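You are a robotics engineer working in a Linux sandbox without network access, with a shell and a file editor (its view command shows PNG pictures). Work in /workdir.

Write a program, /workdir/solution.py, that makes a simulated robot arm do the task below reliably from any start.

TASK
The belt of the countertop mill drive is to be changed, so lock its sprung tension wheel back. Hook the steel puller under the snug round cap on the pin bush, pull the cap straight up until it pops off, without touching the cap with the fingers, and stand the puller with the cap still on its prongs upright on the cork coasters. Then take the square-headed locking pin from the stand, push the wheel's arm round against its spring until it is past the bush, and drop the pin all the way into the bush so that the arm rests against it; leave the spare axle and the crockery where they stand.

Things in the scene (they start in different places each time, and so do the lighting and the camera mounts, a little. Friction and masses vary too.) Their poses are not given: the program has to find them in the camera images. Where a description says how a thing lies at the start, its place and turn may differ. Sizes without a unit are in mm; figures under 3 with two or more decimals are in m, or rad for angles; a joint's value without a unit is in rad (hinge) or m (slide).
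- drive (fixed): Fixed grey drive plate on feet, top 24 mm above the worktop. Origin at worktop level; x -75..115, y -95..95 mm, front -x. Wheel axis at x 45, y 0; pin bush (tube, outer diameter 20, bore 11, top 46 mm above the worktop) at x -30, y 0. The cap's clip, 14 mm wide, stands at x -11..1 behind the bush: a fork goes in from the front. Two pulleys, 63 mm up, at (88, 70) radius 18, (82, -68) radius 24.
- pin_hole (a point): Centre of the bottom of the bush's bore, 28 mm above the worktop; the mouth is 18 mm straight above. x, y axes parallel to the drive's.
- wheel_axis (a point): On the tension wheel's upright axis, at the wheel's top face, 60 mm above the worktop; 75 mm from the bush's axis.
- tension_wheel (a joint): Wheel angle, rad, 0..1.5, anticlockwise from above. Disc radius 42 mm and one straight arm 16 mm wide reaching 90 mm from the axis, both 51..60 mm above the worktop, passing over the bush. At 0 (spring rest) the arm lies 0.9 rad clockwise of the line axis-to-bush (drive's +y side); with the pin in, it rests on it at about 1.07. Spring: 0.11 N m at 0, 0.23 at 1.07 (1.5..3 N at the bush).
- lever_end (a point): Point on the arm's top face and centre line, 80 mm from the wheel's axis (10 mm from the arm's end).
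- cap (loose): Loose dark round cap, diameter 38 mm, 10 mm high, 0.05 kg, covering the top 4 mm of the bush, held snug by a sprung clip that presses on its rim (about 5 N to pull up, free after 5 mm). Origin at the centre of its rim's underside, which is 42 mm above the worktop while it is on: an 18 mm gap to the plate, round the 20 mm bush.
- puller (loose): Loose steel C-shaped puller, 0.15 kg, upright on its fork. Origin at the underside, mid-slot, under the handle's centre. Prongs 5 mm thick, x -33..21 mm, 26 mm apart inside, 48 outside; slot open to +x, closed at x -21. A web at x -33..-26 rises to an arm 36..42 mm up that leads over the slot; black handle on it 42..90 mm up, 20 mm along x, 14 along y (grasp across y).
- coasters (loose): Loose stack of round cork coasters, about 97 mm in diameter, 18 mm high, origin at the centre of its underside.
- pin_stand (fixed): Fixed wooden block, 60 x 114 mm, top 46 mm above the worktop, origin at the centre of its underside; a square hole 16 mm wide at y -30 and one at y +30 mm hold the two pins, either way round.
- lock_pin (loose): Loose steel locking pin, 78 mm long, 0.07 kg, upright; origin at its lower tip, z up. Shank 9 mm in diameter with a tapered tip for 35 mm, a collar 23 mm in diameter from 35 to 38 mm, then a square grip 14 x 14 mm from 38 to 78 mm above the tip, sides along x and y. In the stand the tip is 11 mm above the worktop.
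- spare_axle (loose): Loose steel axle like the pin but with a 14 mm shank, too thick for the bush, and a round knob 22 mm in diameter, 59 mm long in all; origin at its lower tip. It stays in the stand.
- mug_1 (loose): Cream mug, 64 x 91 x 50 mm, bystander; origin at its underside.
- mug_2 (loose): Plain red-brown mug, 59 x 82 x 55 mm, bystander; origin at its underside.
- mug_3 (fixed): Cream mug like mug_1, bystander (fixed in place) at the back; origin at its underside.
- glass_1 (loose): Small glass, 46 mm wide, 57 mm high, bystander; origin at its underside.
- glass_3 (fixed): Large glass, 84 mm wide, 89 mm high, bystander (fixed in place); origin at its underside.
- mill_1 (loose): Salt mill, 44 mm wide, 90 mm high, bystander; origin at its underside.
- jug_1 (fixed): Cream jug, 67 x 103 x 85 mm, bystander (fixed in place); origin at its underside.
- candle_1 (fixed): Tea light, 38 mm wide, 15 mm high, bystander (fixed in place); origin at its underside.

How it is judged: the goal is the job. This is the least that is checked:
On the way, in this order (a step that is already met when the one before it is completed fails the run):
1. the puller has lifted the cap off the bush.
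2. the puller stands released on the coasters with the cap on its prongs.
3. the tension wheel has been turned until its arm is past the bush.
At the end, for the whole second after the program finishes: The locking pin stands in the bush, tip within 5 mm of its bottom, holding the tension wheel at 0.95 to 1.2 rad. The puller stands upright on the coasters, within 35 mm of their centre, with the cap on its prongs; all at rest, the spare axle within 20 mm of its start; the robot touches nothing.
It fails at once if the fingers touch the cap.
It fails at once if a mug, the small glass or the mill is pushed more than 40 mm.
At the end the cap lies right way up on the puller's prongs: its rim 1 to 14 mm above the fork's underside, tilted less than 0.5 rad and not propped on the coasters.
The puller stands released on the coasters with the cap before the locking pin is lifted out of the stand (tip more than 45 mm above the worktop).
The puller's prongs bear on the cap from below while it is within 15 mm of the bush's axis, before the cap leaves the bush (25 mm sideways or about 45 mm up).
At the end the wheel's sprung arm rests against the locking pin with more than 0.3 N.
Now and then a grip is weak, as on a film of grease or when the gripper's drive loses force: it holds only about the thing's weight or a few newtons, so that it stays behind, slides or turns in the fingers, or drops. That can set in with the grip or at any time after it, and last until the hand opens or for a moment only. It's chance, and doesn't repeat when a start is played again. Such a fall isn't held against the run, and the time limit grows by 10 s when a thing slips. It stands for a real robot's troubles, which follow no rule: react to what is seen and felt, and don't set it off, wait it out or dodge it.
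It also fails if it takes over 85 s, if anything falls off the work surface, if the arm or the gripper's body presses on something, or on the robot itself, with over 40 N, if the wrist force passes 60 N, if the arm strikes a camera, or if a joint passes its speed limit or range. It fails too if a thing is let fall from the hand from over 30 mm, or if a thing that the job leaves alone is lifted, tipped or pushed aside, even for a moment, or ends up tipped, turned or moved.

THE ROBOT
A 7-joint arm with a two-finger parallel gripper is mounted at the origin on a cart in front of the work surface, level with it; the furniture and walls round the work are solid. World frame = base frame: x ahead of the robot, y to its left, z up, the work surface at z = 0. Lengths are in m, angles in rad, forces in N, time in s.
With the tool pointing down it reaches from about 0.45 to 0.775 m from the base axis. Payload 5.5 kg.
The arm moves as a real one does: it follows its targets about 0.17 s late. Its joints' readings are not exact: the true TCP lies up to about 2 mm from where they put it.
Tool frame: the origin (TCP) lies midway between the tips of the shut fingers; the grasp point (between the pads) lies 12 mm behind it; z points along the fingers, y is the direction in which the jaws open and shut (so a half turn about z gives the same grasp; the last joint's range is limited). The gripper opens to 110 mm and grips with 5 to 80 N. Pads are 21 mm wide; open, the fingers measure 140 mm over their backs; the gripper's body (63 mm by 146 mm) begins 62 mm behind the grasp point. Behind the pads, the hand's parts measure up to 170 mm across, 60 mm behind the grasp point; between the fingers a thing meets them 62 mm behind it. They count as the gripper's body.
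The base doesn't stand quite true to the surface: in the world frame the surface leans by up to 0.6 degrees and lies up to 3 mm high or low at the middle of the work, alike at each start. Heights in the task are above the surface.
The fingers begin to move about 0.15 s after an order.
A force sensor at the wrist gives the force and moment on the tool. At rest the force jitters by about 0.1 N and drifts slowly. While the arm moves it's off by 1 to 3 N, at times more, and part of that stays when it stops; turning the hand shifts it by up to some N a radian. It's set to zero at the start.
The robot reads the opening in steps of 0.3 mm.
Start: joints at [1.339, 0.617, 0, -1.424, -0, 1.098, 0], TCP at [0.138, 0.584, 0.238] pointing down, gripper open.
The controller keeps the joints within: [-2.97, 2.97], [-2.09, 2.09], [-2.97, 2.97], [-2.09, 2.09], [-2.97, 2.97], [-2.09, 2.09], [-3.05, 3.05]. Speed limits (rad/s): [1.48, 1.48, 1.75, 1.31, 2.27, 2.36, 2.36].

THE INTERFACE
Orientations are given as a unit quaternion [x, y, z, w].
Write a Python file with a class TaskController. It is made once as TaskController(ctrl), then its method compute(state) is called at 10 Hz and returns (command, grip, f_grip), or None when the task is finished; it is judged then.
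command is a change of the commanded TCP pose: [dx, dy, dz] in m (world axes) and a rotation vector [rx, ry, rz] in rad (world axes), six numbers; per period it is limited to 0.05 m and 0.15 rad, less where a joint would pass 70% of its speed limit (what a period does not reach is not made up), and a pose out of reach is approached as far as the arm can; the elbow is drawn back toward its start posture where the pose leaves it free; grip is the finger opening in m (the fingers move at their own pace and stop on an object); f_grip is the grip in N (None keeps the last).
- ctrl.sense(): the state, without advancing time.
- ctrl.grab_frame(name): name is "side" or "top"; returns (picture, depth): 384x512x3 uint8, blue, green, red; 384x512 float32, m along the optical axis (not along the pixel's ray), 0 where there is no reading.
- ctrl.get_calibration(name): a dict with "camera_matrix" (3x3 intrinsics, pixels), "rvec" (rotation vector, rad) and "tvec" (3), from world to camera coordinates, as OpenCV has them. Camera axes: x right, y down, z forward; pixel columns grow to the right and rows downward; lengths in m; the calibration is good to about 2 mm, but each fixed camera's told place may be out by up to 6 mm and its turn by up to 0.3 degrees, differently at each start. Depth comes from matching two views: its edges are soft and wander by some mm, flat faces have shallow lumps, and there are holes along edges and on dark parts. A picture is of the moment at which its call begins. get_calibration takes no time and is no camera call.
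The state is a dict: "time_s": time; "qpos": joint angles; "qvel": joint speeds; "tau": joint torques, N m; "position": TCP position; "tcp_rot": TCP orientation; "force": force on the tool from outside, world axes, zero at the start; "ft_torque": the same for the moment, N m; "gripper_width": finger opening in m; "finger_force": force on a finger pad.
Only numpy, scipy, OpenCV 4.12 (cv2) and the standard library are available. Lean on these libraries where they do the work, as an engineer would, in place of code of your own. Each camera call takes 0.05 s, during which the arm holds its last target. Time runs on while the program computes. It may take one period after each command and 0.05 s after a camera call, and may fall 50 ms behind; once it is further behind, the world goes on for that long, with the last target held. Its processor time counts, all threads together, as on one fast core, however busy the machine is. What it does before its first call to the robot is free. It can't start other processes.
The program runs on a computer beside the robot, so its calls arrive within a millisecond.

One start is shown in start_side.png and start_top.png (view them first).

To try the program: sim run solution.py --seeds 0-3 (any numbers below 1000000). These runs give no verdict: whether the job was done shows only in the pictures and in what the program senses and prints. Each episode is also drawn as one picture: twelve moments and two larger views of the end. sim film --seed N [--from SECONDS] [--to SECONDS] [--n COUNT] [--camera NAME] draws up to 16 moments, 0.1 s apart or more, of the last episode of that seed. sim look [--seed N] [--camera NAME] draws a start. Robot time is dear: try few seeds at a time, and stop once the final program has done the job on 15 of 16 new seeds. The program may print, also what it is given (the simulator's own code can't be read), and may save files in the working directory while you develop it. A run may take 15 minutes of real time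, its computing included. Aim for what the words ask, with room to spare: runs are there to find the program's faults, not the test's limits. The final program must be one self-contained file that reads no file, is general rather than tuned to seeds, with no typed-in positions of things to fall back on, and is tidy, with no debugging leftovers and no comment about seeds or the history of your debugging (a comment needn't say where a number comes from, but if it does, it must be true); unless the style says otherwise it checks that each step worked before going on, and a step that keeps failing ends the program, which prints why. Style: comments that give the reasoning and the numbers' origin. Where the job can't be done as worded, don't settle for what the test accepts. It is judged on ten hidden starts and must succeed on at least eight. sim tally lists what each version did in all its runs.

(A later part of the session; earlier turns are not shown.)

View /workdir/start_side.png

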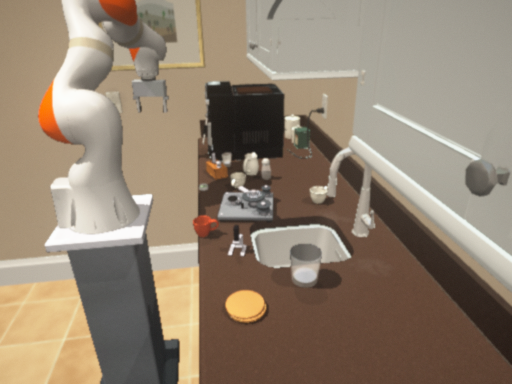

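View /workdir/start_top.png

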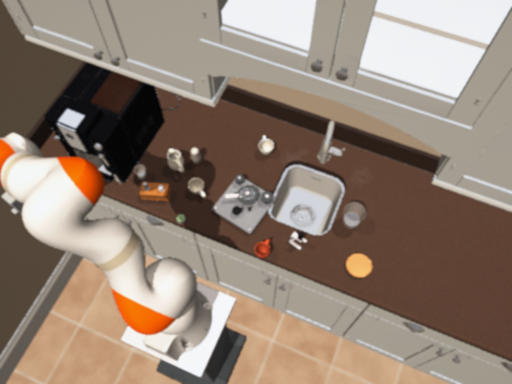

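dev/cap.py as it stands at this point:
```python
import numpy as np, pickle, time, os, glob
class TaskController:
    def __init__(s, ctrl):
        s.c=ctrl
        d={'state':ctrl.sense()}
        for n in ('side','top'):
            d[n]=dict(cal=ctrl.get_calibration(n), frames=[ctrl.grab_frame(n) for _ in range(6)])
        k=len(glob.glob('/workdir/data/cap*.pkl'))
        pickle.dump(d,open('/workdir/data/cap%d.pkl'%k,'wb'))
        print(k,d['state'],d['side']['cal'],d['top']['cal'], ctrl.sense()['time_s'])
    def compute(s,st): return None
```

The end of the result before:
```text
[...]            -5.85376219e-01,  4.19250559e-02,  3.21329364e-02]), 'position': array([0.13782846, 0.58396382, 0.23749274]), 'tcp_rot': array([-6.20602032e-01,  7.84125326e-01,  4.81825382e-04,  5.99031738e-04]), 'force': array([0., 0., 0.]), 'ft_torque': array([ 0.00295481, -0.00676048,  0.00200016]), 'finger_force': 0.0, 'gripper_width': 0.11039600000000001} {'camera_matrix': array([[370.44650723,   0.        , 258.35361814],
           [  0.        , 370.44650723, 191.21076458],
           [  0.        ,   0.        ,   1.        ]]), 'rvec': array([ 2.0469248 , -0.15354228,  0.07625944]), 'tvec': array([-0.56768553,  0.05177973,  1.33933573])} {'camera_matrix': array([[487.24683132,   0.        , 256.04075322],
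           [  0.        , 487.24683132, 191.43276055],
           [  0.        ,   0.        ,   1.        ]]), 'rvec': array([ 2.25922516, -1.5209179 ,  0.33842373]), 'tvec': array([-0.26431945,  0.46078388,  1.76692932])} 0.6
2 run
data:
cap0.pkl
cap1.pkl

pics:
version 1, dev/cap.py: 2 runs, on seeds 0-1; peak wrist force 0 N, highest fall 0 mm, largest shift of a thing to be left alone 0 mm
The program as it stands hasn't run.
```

```bash
cd /workdir; cat > dev/v.py <<'E'
import numpy as np, pickle, cv2, sys
def cloud(cal,depth):
    K=cal['camera_matrix'];R=cv2.Rodrigues(np.array(cal['rvec']))[0];t=np.array(cal['tvec'])
    v,u=np.mgrid[:384,:512]
    P=np.stack([(u-K[0,2])/K[0,0]*depth,(v-K[1,2])/K[1,1]*depth,depth],-1)
    return (P-t)@R
def avg(fr):
    im=np.mean([f[0] for f in fr],0); D=np.array([f[1] for f in fr]); n=(D>0).sum(0)
    return im.astype(np.uint8), D.sum(0)/np.maximum(n,1)
if __name__=='__main__':
  for k in sys.argv[1:]:
    d=pickle.load(open(f'data/cap{k}.pkl','rb'))
    for n,(x0,x1,y0,y1) in (('top',(120,400,120,300)),('side',(170,350,130,340))):
        cal=d[n]['cal'];im,D=avg(d[n]['frames'])
        R=cv2.Rodrigues(cal['rvec'])[0];print(n,-R.T@cal['tvec'])
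        P=cloud(cal,D)
        z=cv2.applyColorMap(np.clip((P[...,2]+.01)/.11*255,0,255).astype(np.uint8),cv2.COLORMAP_TURBO);z[D==0]=0
        a=cv2.resize(im[y0:y1,x0:x1],None,fx=5,fy=5,interpolation=cv2.INTER_CUBIC)
        b=cv2.resize(z[y0:y1,x0:x1],None,fx=5,fy=5,interpolation=cv2.INTER_NEAREST)
        cv2.imwrite(f'pics/{n}{k}.png',np.vstack([a,b]) if n=='top' else np.hstack([a,b]))
        Ds=np.array([f[1] for f in d[n]['frames']]);ok=(Ds>0).all(0)
        print('temporal std',np.median(Ds.std(0)[y0:y1,x0:x1][ok[y0:y1,x0:x1]]), np.array([f[0] for f in d[n]['frames']]).std(0).mean())
E
python3 dev/v.py 0 1
```

View /workdir/pics/top0.png

View /workdir/pics/side0.png

```text
top [-0.24067205 -0.41137965  1.78446705]
temporal std 0.005350368 0.5992156310146852
side [ 0.38700907 -1.23814743  0.63555419]
temporal std 0.0027707678 0.9084846686491228
top [-0.24090066 -0.42203867  1.77990899]
temporal std 0.0053419657 0.6083270364933262
side [ 0.4046162  -1.23331791  0.65877223]
temporal std 0.0026765275 0.8722737526882385
```

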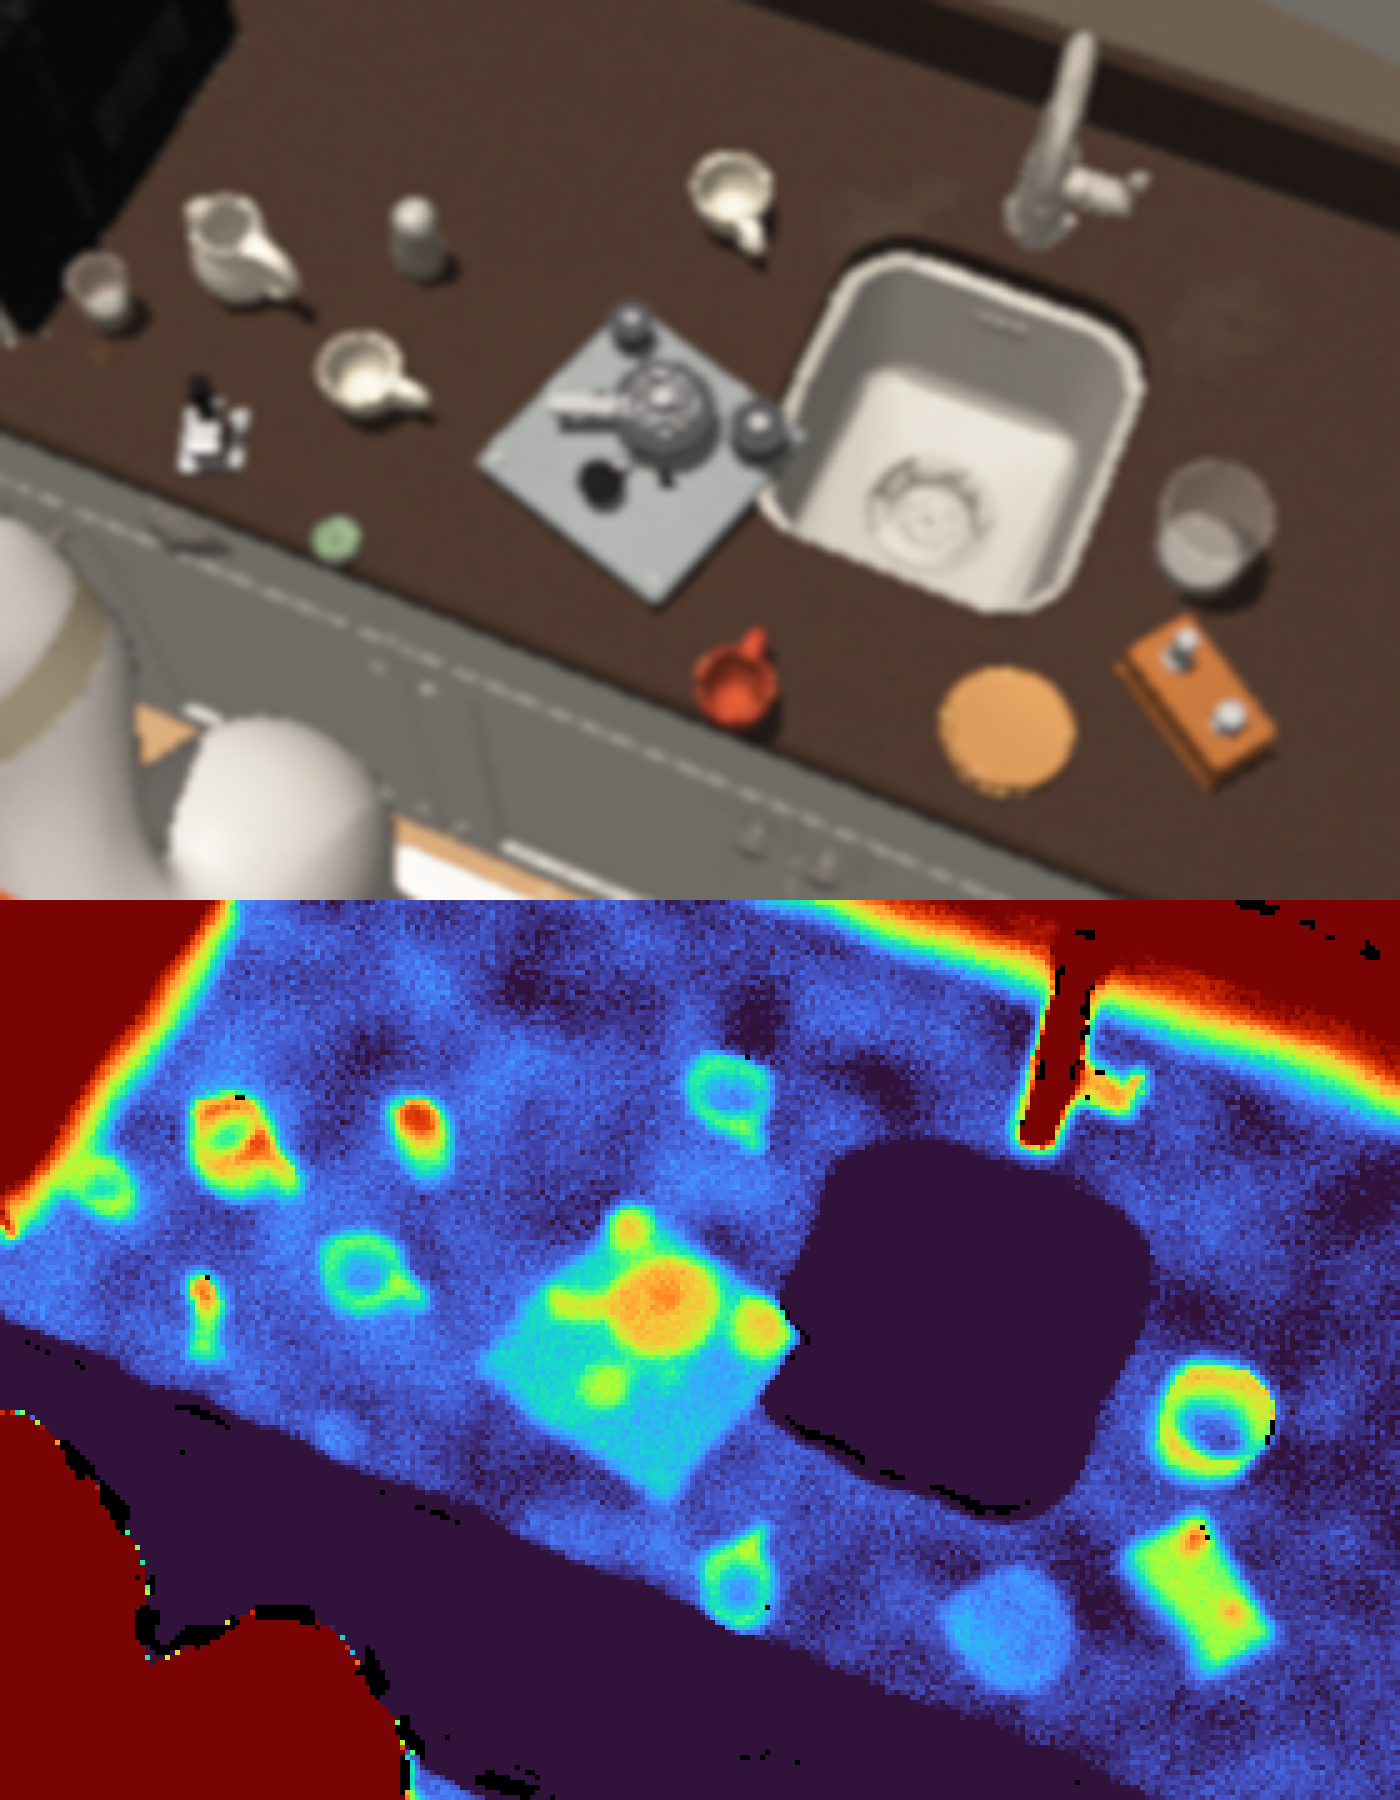

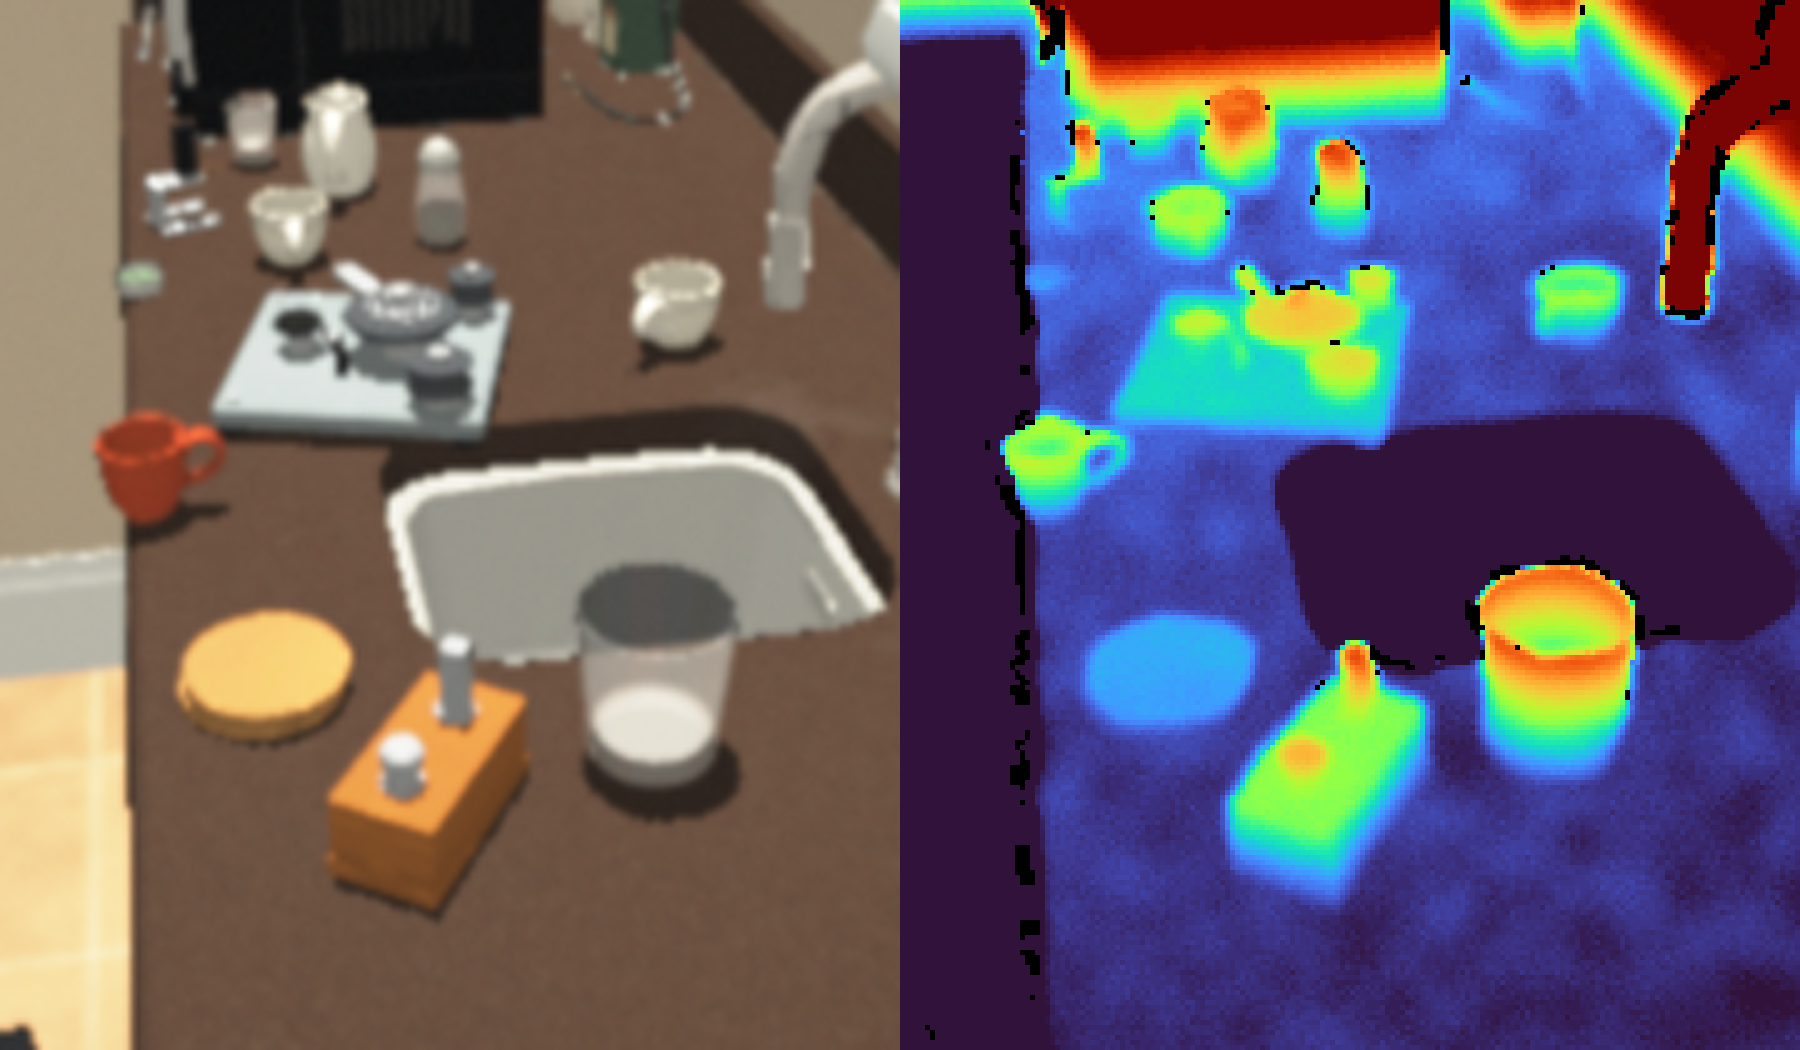

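```bash
cd /workdir; sim look --seed 2; sim look --seed 3 --camera top; sim look --seed 3 --camera foo; ls pics
```

View /workdir/pics/top1.png

View /workdir/pics/side1.png

```text
picture: /workdir/pics/look_1.png
picture: /workdir/pics/look_2.png
look_1.png
look_2.png
side0.png
side1.png
top0.png
top1.png
refused: cameras: side, top
```

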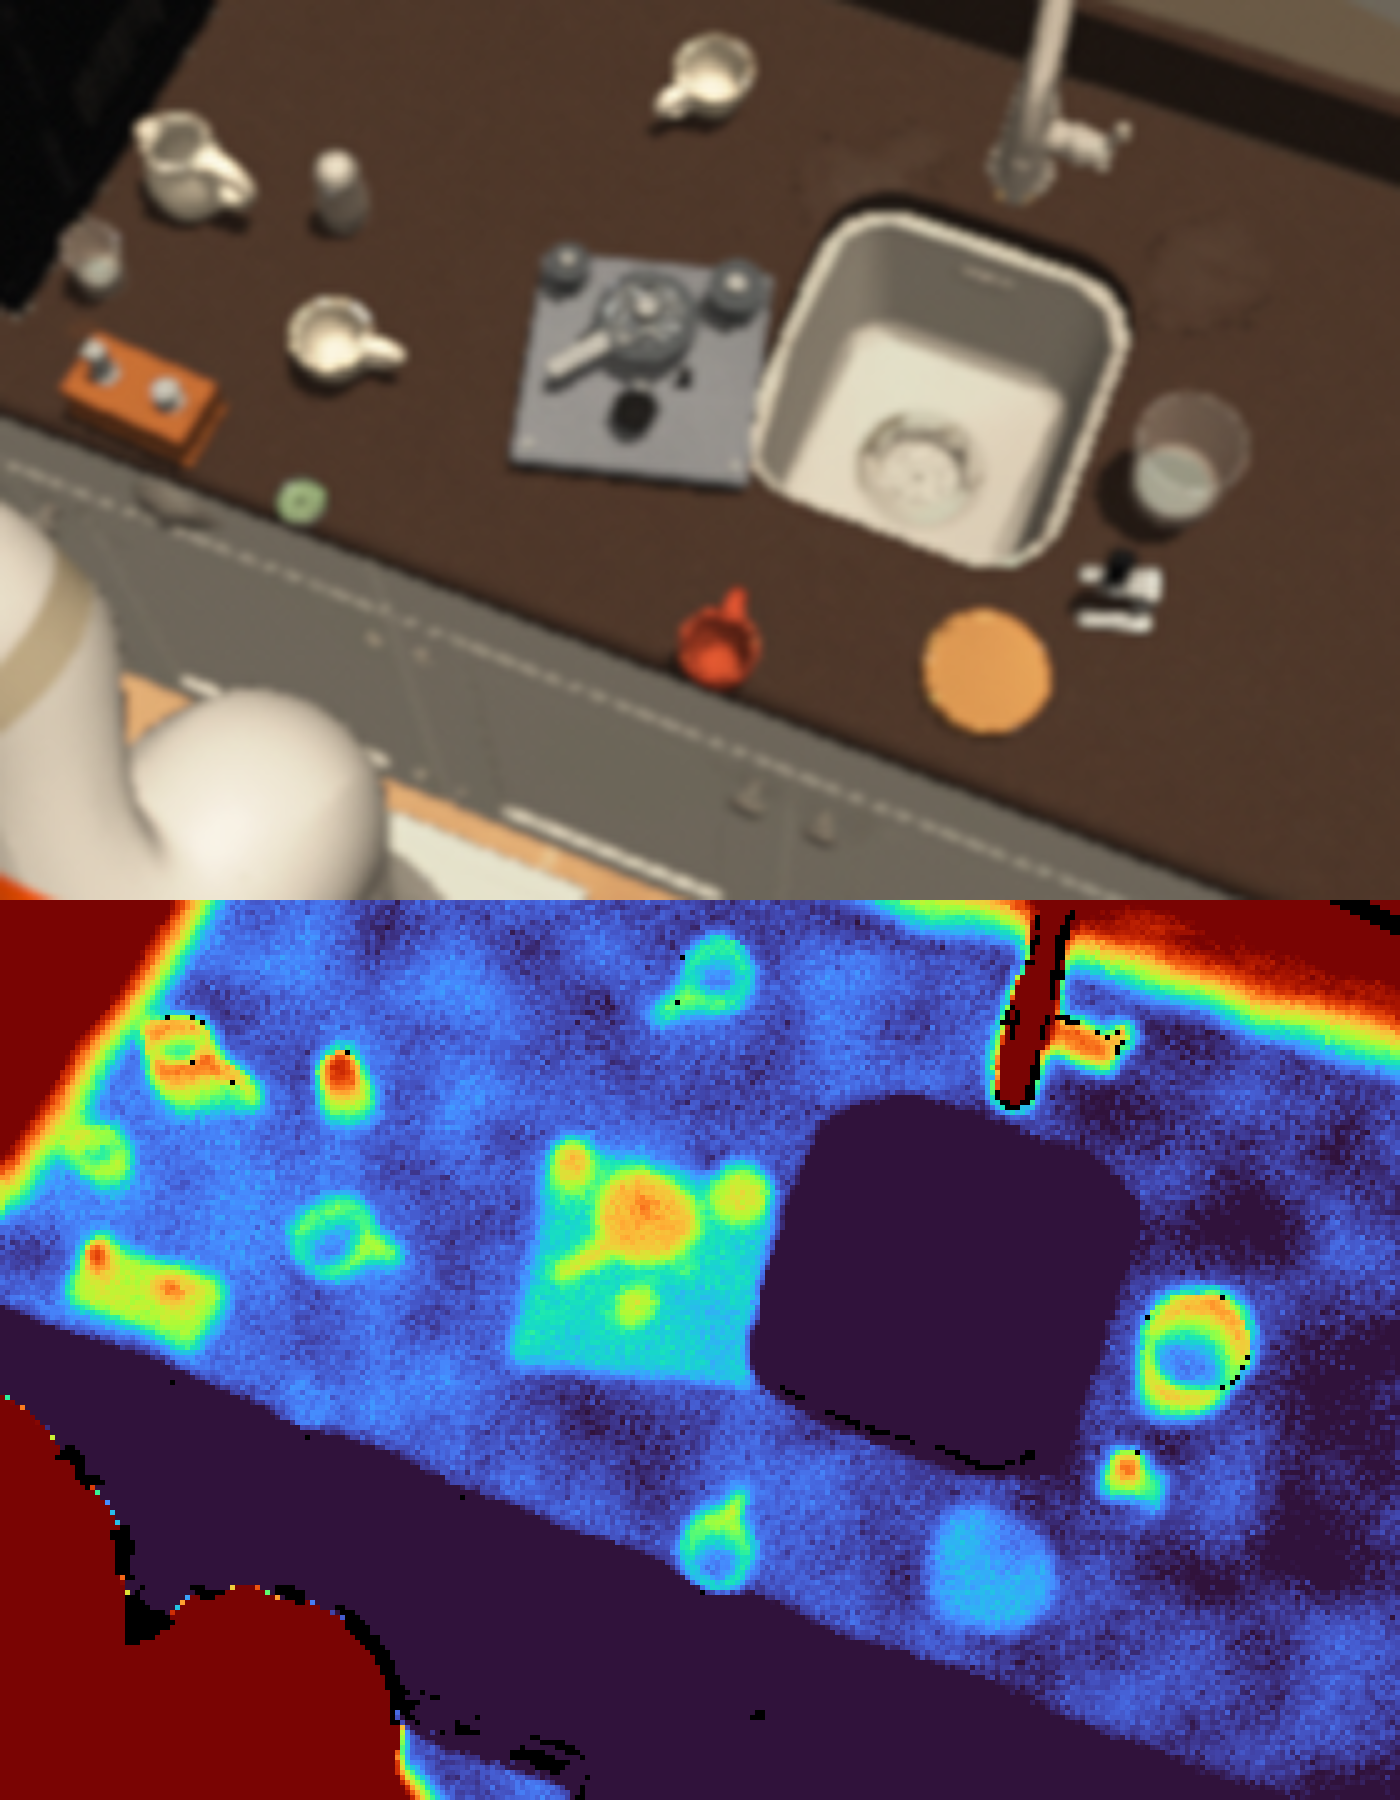

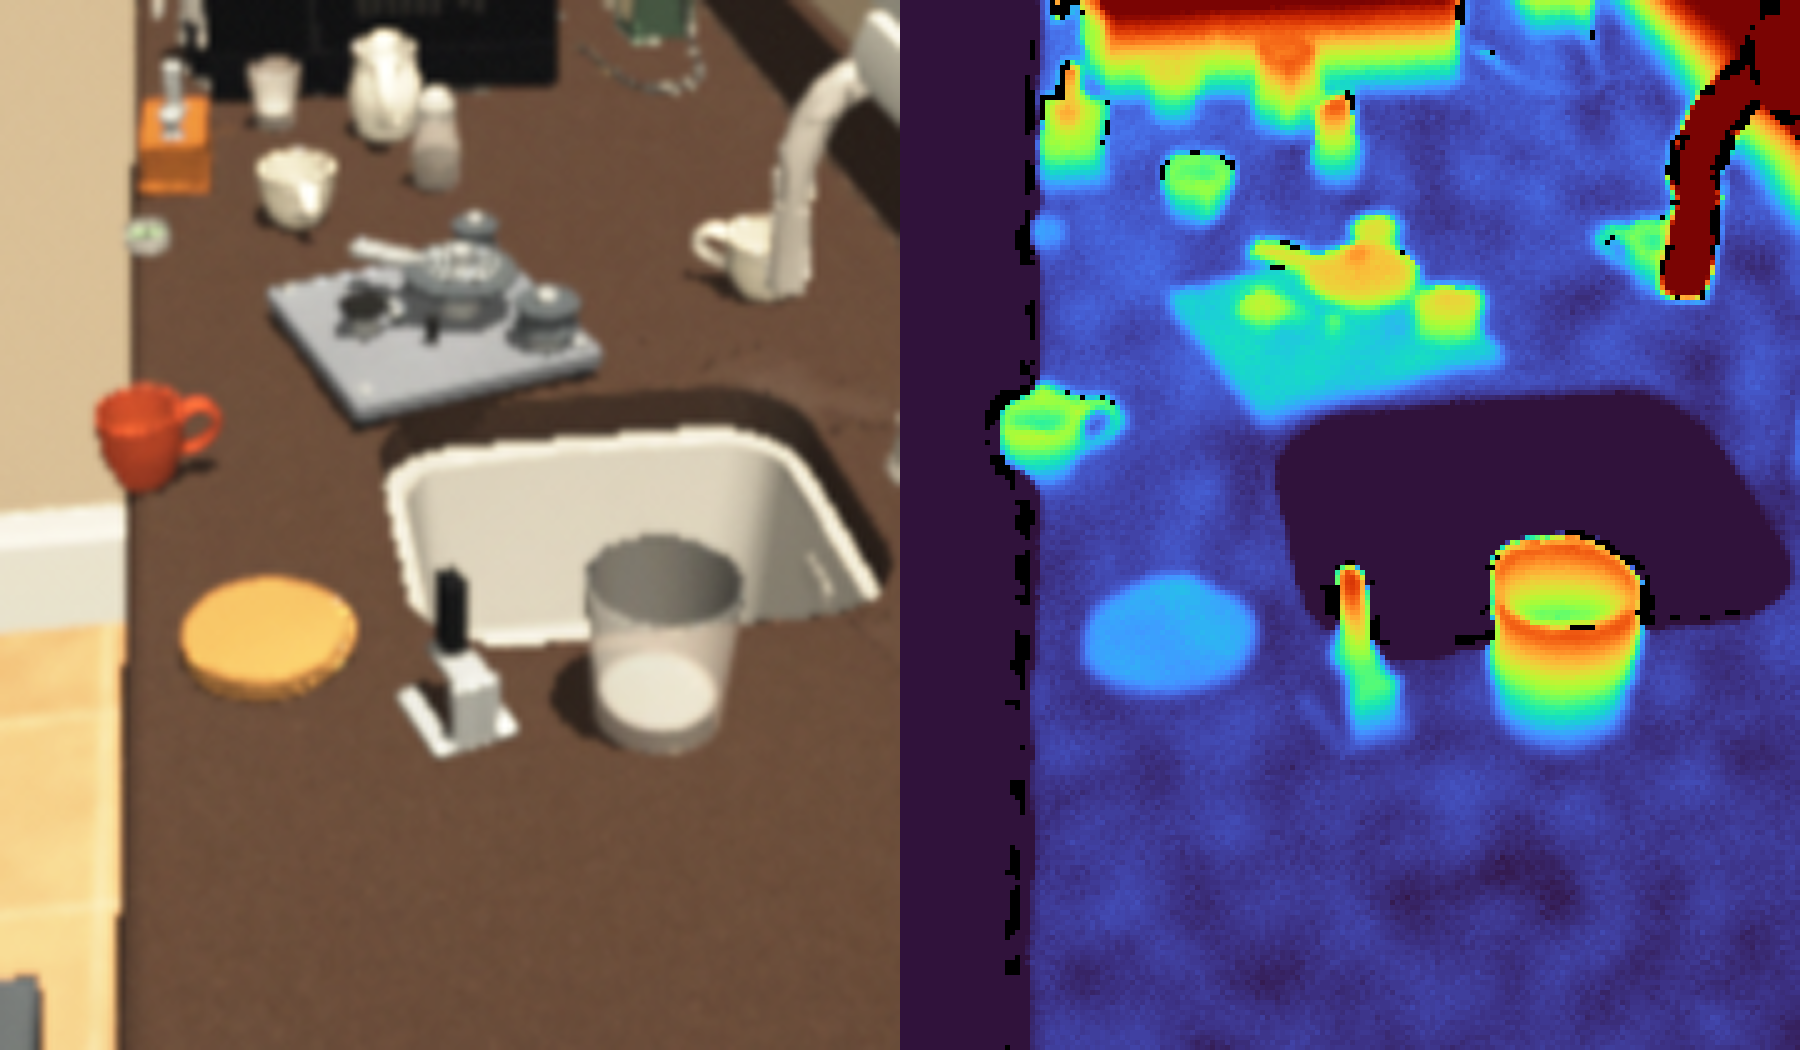

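```bash
cd /workdir; sed -i 's/print(k,.*/print(k)/' dev/cap.py; sim run dev/cap.py --seeds 2-13 | grep -A1 printed | grep -v -e printed -e '--' | xargs; cat > dev/ortho.py <<'E'
import numpy as np, pickle, cv2, sys
from v import *
ims=[]
for k in range(14):
    d=pickle.load(open(f'data/cap{k}.pkl','rb'));cal=d['top']['cal'];im,D=avg(d['top']['frames'])
    X,Y=np.meshgrid(np.arange(.9,.3,-.0015),np.arange(.6,-.6,-.0015),indexing='ij')
    P=np.stack([X,Y,0*X+.02],-1).reshape(-1,3)
    uv=cv2.projectPoints(P,cal['rvec'],cal['tvec'],cal['camera_matrix'],None)[0].reshape(*X.shape,2).astype(np.float32)
    o=cv2.remap(im,uv[...,0],uv[...,1],cv2.INTER_CUBIC);cv2.putText(o,str(k),(10,30),0,1,(255,255,255),2);ims.append(o)
cv2.imwrite('pics/o1.png',np.vstack([np.hstack(ims[i:i+2]) for i in range(0,8,2)]))
cv2.imwrite('pics/o2.png',np.vstack([np.hstack(ims[i:i+2]) for i in range(8,14,2)]))
E
python3 dev/ortho.py
```

View /workdir/pics/o1.png

View /workdir/pics/o2.png

View /workdir/pics/look_1.png

```text
3 2 4 5 6 8 7 10 9 11 12 13
```

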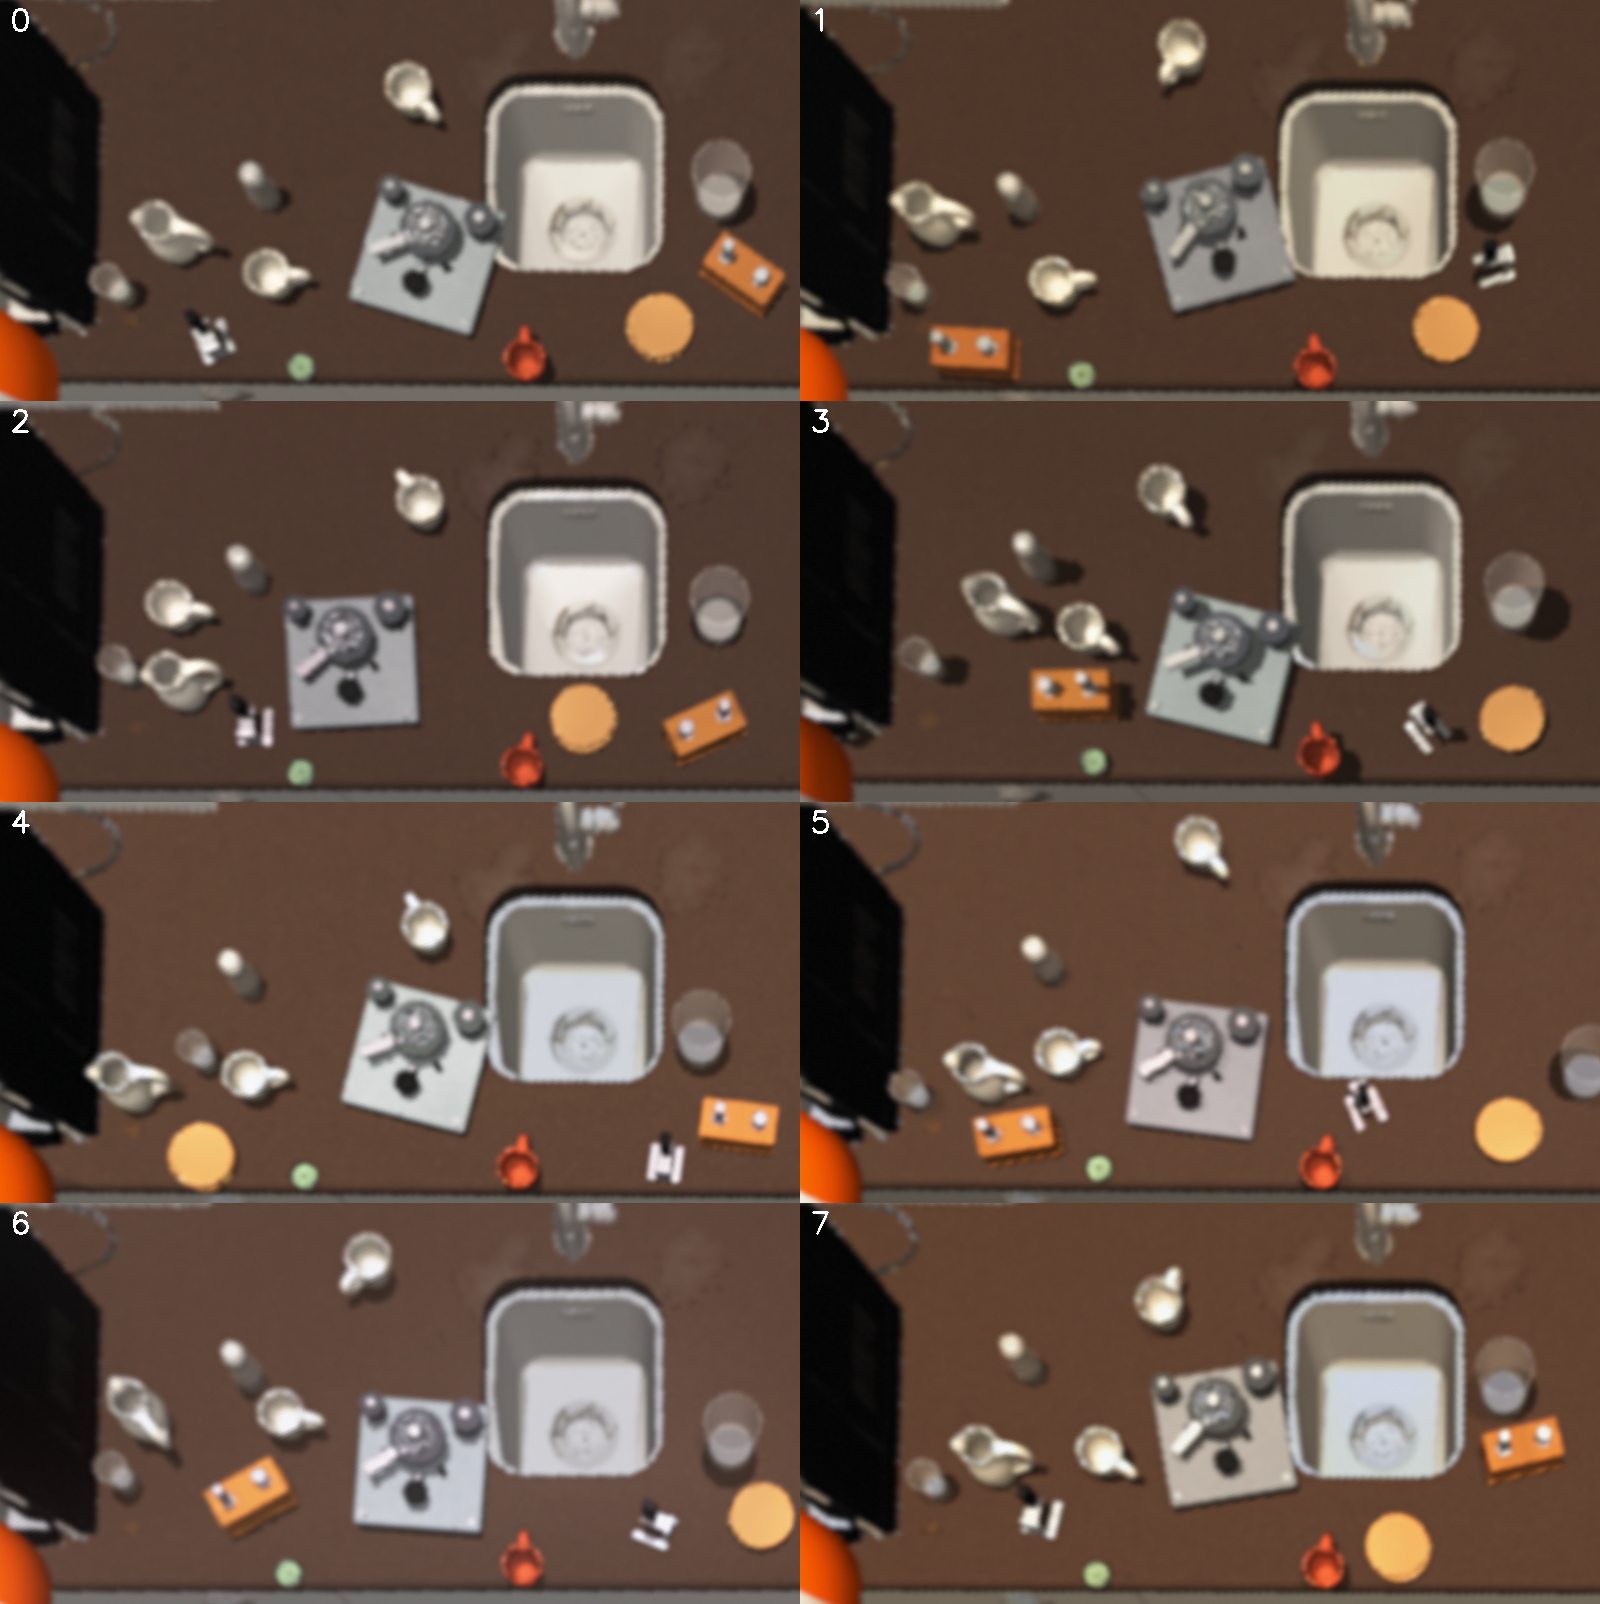

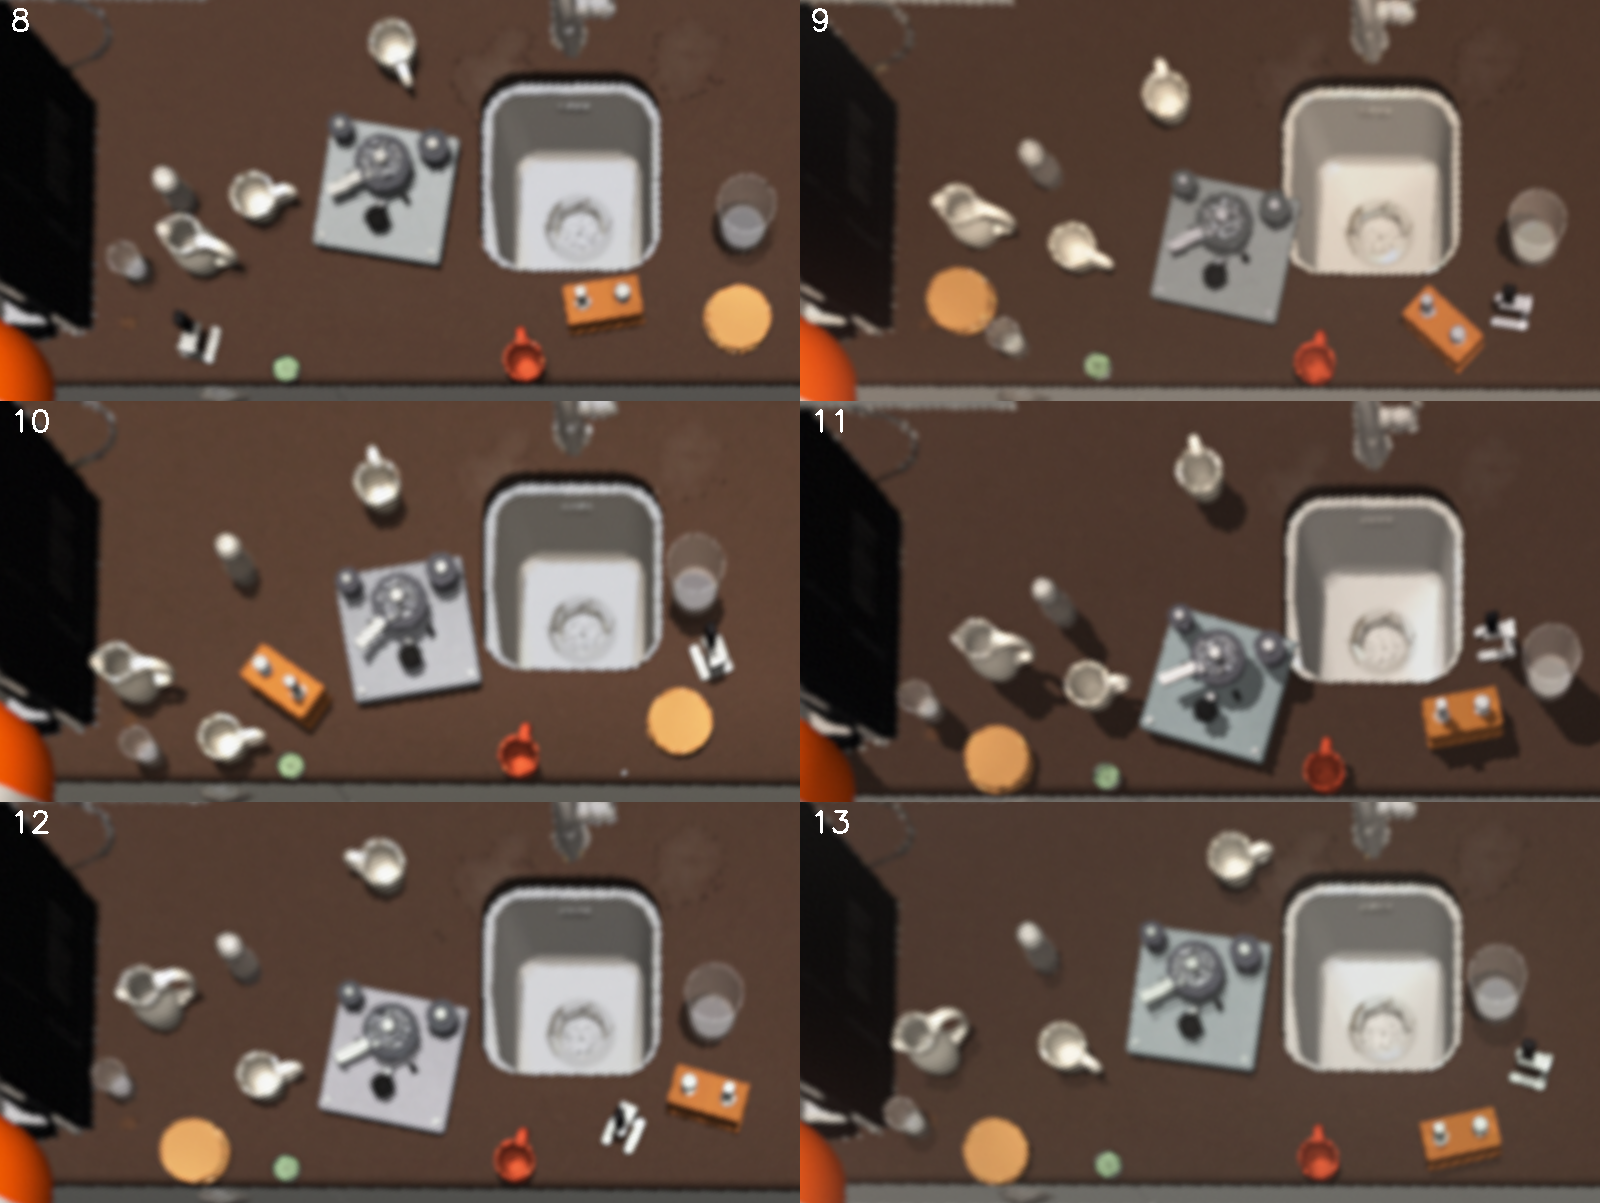

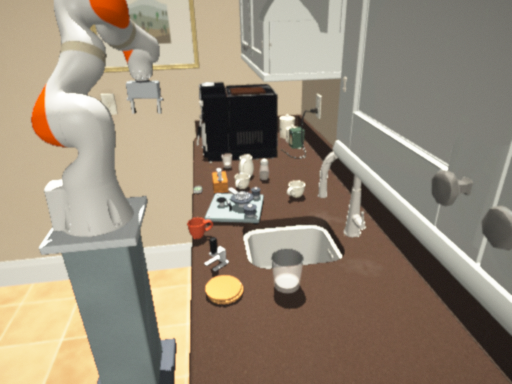

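```bash
cd /workdir; cat > dev/hm.py <<'E'
from v import *
d=pickle.load(open('data/cap0.pkl','rb'));out=[]
for n in ('top','side'):
    im,D=avg(d[n]['frames']);P=cloud(d[n]['cal'],D)[D>0]
    H=np.full((200,300),-.05);i=((1.0-P[:,0])/.005).astype(int);j=((.8-P[:,1])/.005).astype(int)
    ok=(i>=0)&(i<200)&(j>=0)&(j<300)&(P[:,2]<.6);np.maximum.at(H,(i[ok],j[ok]),P[ok,2])
    z=cv2.resize(cv2.applyColorMap(np.clip((H+.05)/.55*255,0,255).astype(np.uint8),cv2.COLORMAP_TURBO),None,fx=4,fy=4,interpolation=0)
    for r in (.45,.6): cv2.circle(z,(640,800),int(r*800),(255,255,255))
    out.append(z)
    m=(P[:,2]>.11)&(P[:,0]>.3)&(P[:,2]<.5)&(P[:,1]>0)&(P[:,1]<.8);Q=P[m];r=np.hypot(Q[:,0],Q[:,1]);print(Q[np.argsort(r)[:5]],r.min(),Q[:,2].max())
cv2.imwrite('pics/hm.png',np.vstack(out))
E
python3 dev/hm.py
```

View /workdir/pics/hm.png

```text
[[0.30569903 0.39750051 0.33668603]
 [0.30122384 0.40306417 0.39380019]
 [0.30760315 0.40181064 0.35125171]
 [0.3109084  0.40667676 0.29344545]
 [0.30050852 0.42240768 0.41429823]] 0.5014564320751383 0.4999961287341731
[[0.40991838 0.45051596 0.2558657 ]
 [0.4095473  0.45100212 0.25124904]
 [0.41324116 0.44882653 0.2424381 ]
 [0.40881498 0.45298874 0.24174094]
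 [0.41364193 0.45052552 0.24657102]] 0.6090958107642105 0.49996439325277137
```

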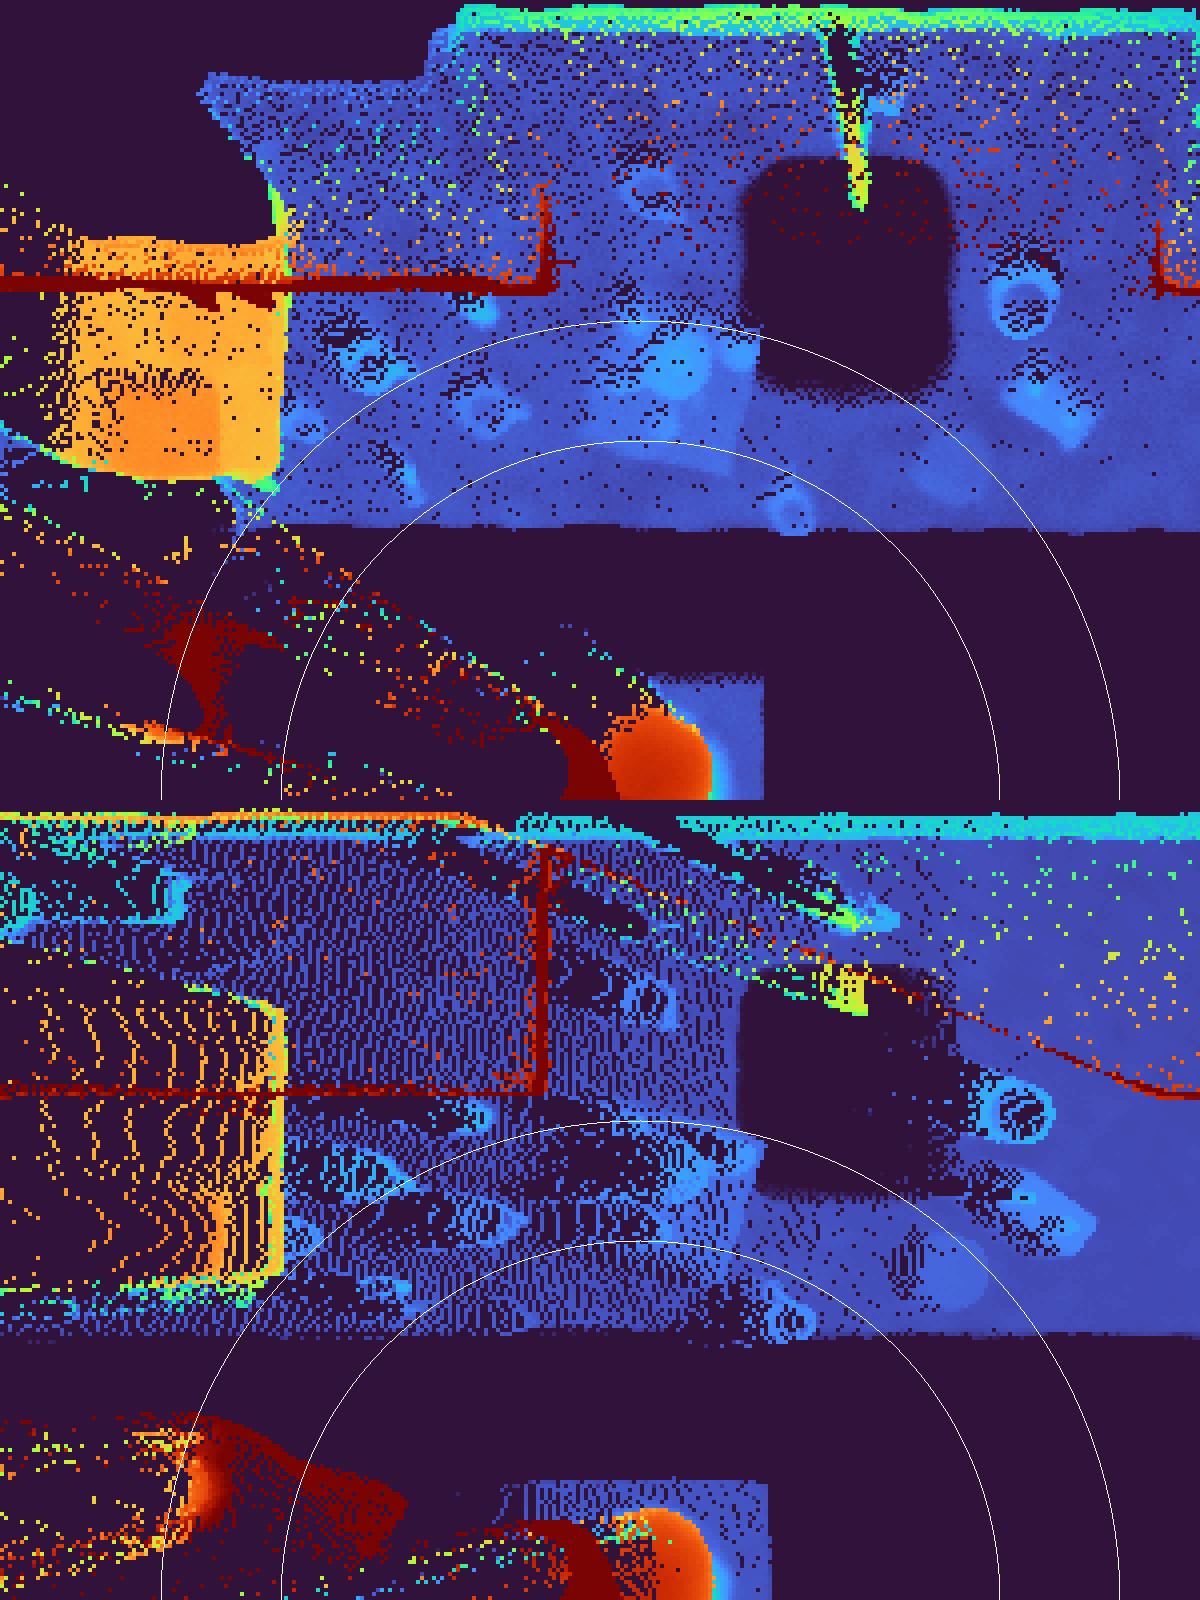

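```bash
cd /workdir; cat > dev/ex1.py <<'E'
import numpy as np, pickle
from scipy.spatial.transform import Rotation as Rot
def tool(yaw,tilt=0): return Rot.from_euler('z',yaw)*Rot.from_euler('y',np.pi+tilt)
class TaskController:
    def __init__(s, ctrl):
        s.c=ctrl; s.st=ctrl.sense(); s.p=s.st['position'].copy(); s.R=Rot.from_quat(s.st['tcp_rot']); s.grip=.11
        s.log=[]; s.shots=[]; s.g=s.run()
    def step(s,p,R):
        d=np.r_[p-s.p,(R*s.R.inv()).as_rotvec()]; s.p=p; s.R=R; yield d
    def move(s,p,R,T):
        p0=s.p;R0=s.R;rv=(R*R0.inv()).as_rotvec();n=int(T*10)
        c=lambda p:np.array([np.hypot(p[0],p[1]),np.arctan2(p[1],p[0]),p[2]])
        a,b=c(p0),c(p)
        for i in range(1,n+1):
            u=.5-.5*np.cos(np.pi*i/n);q=a+(b-a)*u
            yield from s.step(np.array([q[0]*np.cos(q[1]),q[0]*np.sin(q[1]),q[2]]),Rot.from_rotvec(rv*u)*R0)
    def wait(s,n):
        for _ in range(n): yield np.zeros(6)
    def shot(s):
        s.shots.append((s.st,{n:s.c.grab_frame(n) for n in('top','side')}))
        print(round(s.st['time_s'],2),(s.st['position']-s.p).round(5),(Rot.from_quat(s.st['tcp_rot'])*s.R.inv()).as_rotvec().round(4),s.st['qpos'].round(2),s.st['force'].round(2))
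        yield np.zeros(6)
    def touch(s,xy):
        R=tool(np.arctan2(xy[1],xy[0]))
        yield from s.move(np.r_[xy,.13],R,2); yield from s.move(np.r_[xy,.012],R,1.2); yield from s.wait(5)
        f0=s.st['force'].copy()
        while s.st['force'][2]-f0[2]<4: yield from s.step(s.p-[0,0,.0005],R)
        yield from s.wait(5); print('touch',s.st['position'],s.p,s.st['force']-f0)
        yield from s.move(np.r_[xy,.13],R,1)
    def run(s):
        yield from s.shot()
        s.grip=.05
        yield from s.move(np.array([.47*np.cos(1.1),.47*np.sin(1.1),.22]),tool(1.1),1.2)
        for p,R,T in (((.40,.25,.14),tool(.5),1.6),((.40,.25,.14),tool(.5-1.2),1.6),((.48,.0,.14),tool(0),1.6),((.40,.0,.12),tool(0,.26),1.2),((.42,-.4,.14),tool(-.7),2),((.42,-.4,.14),tool(.8),2)):
            yield from s.move(np.array(p),R,T); yield from s.wait(6); yield from s.shot()
        s.grip=0
        for xy in ((.36,-.5),(.42,-.28),(.60,.13),(.37,.36)): yield from s.touch(np.array(xy))
        yield from s.shot()
        pickle.dump(dict(log=s.log,shots=s.shots,cal={n:s.c.get_calibration(n) for n in('top','side')}),open('/workdir/data/ex1.pkl','wb'))
    def compute(s,st):
        s.st=st; s.log.append((st,s.p.copy()))
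        d=next(s.g,None)
        return None if d is None else (d,s.grip,40)
E
sed -i 's/((.36,-.5),(.42,-.28),(.60,.13),(.37,.36))/((.36,-.5),(.42,-.28),(.66,.12),(.37,.36))/' dev/ex1.py
python3 -c "
from scipy.spatial.transform import Rotation as Rot;import numpy as np
print((Rot.from_euler('z',1.339)*Rot.from_euler('y',np.pi)).as_quat(), Rot.from_euler('y',np.pi+.26).apply([0,0,1]))"
sed -i 's/(.66,.12),//' dev/ex1.py
sim run dev/ex1.py --seeds 0
```

```text
[-6.20593999e-01  7.84132061e-01  3.80004227e-17  4.80142409e-17] [-0.25708055  0.         -0.96638998]
seed 0: stopped at 35.22 s: the arm or the gripper's body pressed on something with over 40 N (gripper body/arm wrist3 on puller_c5) (35.22 s)
  peaks (forces smoothed over 0.04 s; joint_speed as a share of its limit): {'wrist_N': 57.94, 'joint_speed': 0.55}
  printed:
    0.0 [0. 0. 0.] [0. 0. 0.] [ 1.34  0.62  0.   -1.42 -0.    1.1   0.  ] [0. 0. 0.]
    3.6 [-3.e-05 -0.e+00 -2.e-05] [-0.0001  0.0001  0.0002] [ 0.72  0.53 -0.2  -1.9   0.15  0.72 -0.07] [ 0.12 -0.19 -0.11]
    6.0 [-1.e-05 -2.e-05 -3.e-05] [0.     0.0001 0.0001] [ 0.83  0.54 -0.35 -1.9   0.26  0.74  1.04] [ 0.76 -1.27  0.01]
    8.4 [-2.e-05 -2.e-05 -3.e-05] [-0.      0.0002  0.    ] [ 0.07  0.53 -0.09 -1.88  0.07  0.73 -0.05] [ 0.64 -0.82 -0.03]
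    10.4 [ 0.e+00 -1.e-05 -3.e-05] [-0.      0.0001  0.    ] [ 0.05  0.58 -0.06 -1.91  0.04  0.91 -0.04] [ 0.64 -0.72 -0.24]
    13.2 [-1.e-05  1.e-05 -5.e-05] [0.0001 0.0002 0.0001] [-0.66  0.71 -0.15 -1.56  0.13  0.88 -0.15] [ 0.73 -1.26  0.17]
    16.0 [-3.e-05 -2.e-05 -4.e-05] [-0.      0.0001  0.    ] [-0.87  0.71  0.16 -1.56 -0.14  0.88 -1.46] [ 0.74  0.03 -0.14]
    touch [ 0.36004239 -0.5000308  -0.00123224] [ 0.36  -0.5   -0.002] [-6.20406504  9.05061401 33.21792871]
    touch [ 4.20047497e-01 -2.80066633e-01 -1.16990482e-04] [ 0.42  -0.28  -0.001] [-11.32186114   7.74168777  56.47131323]
seed 0 drawn, picture: /workdir/pics/film_15_0.png
1 run
```

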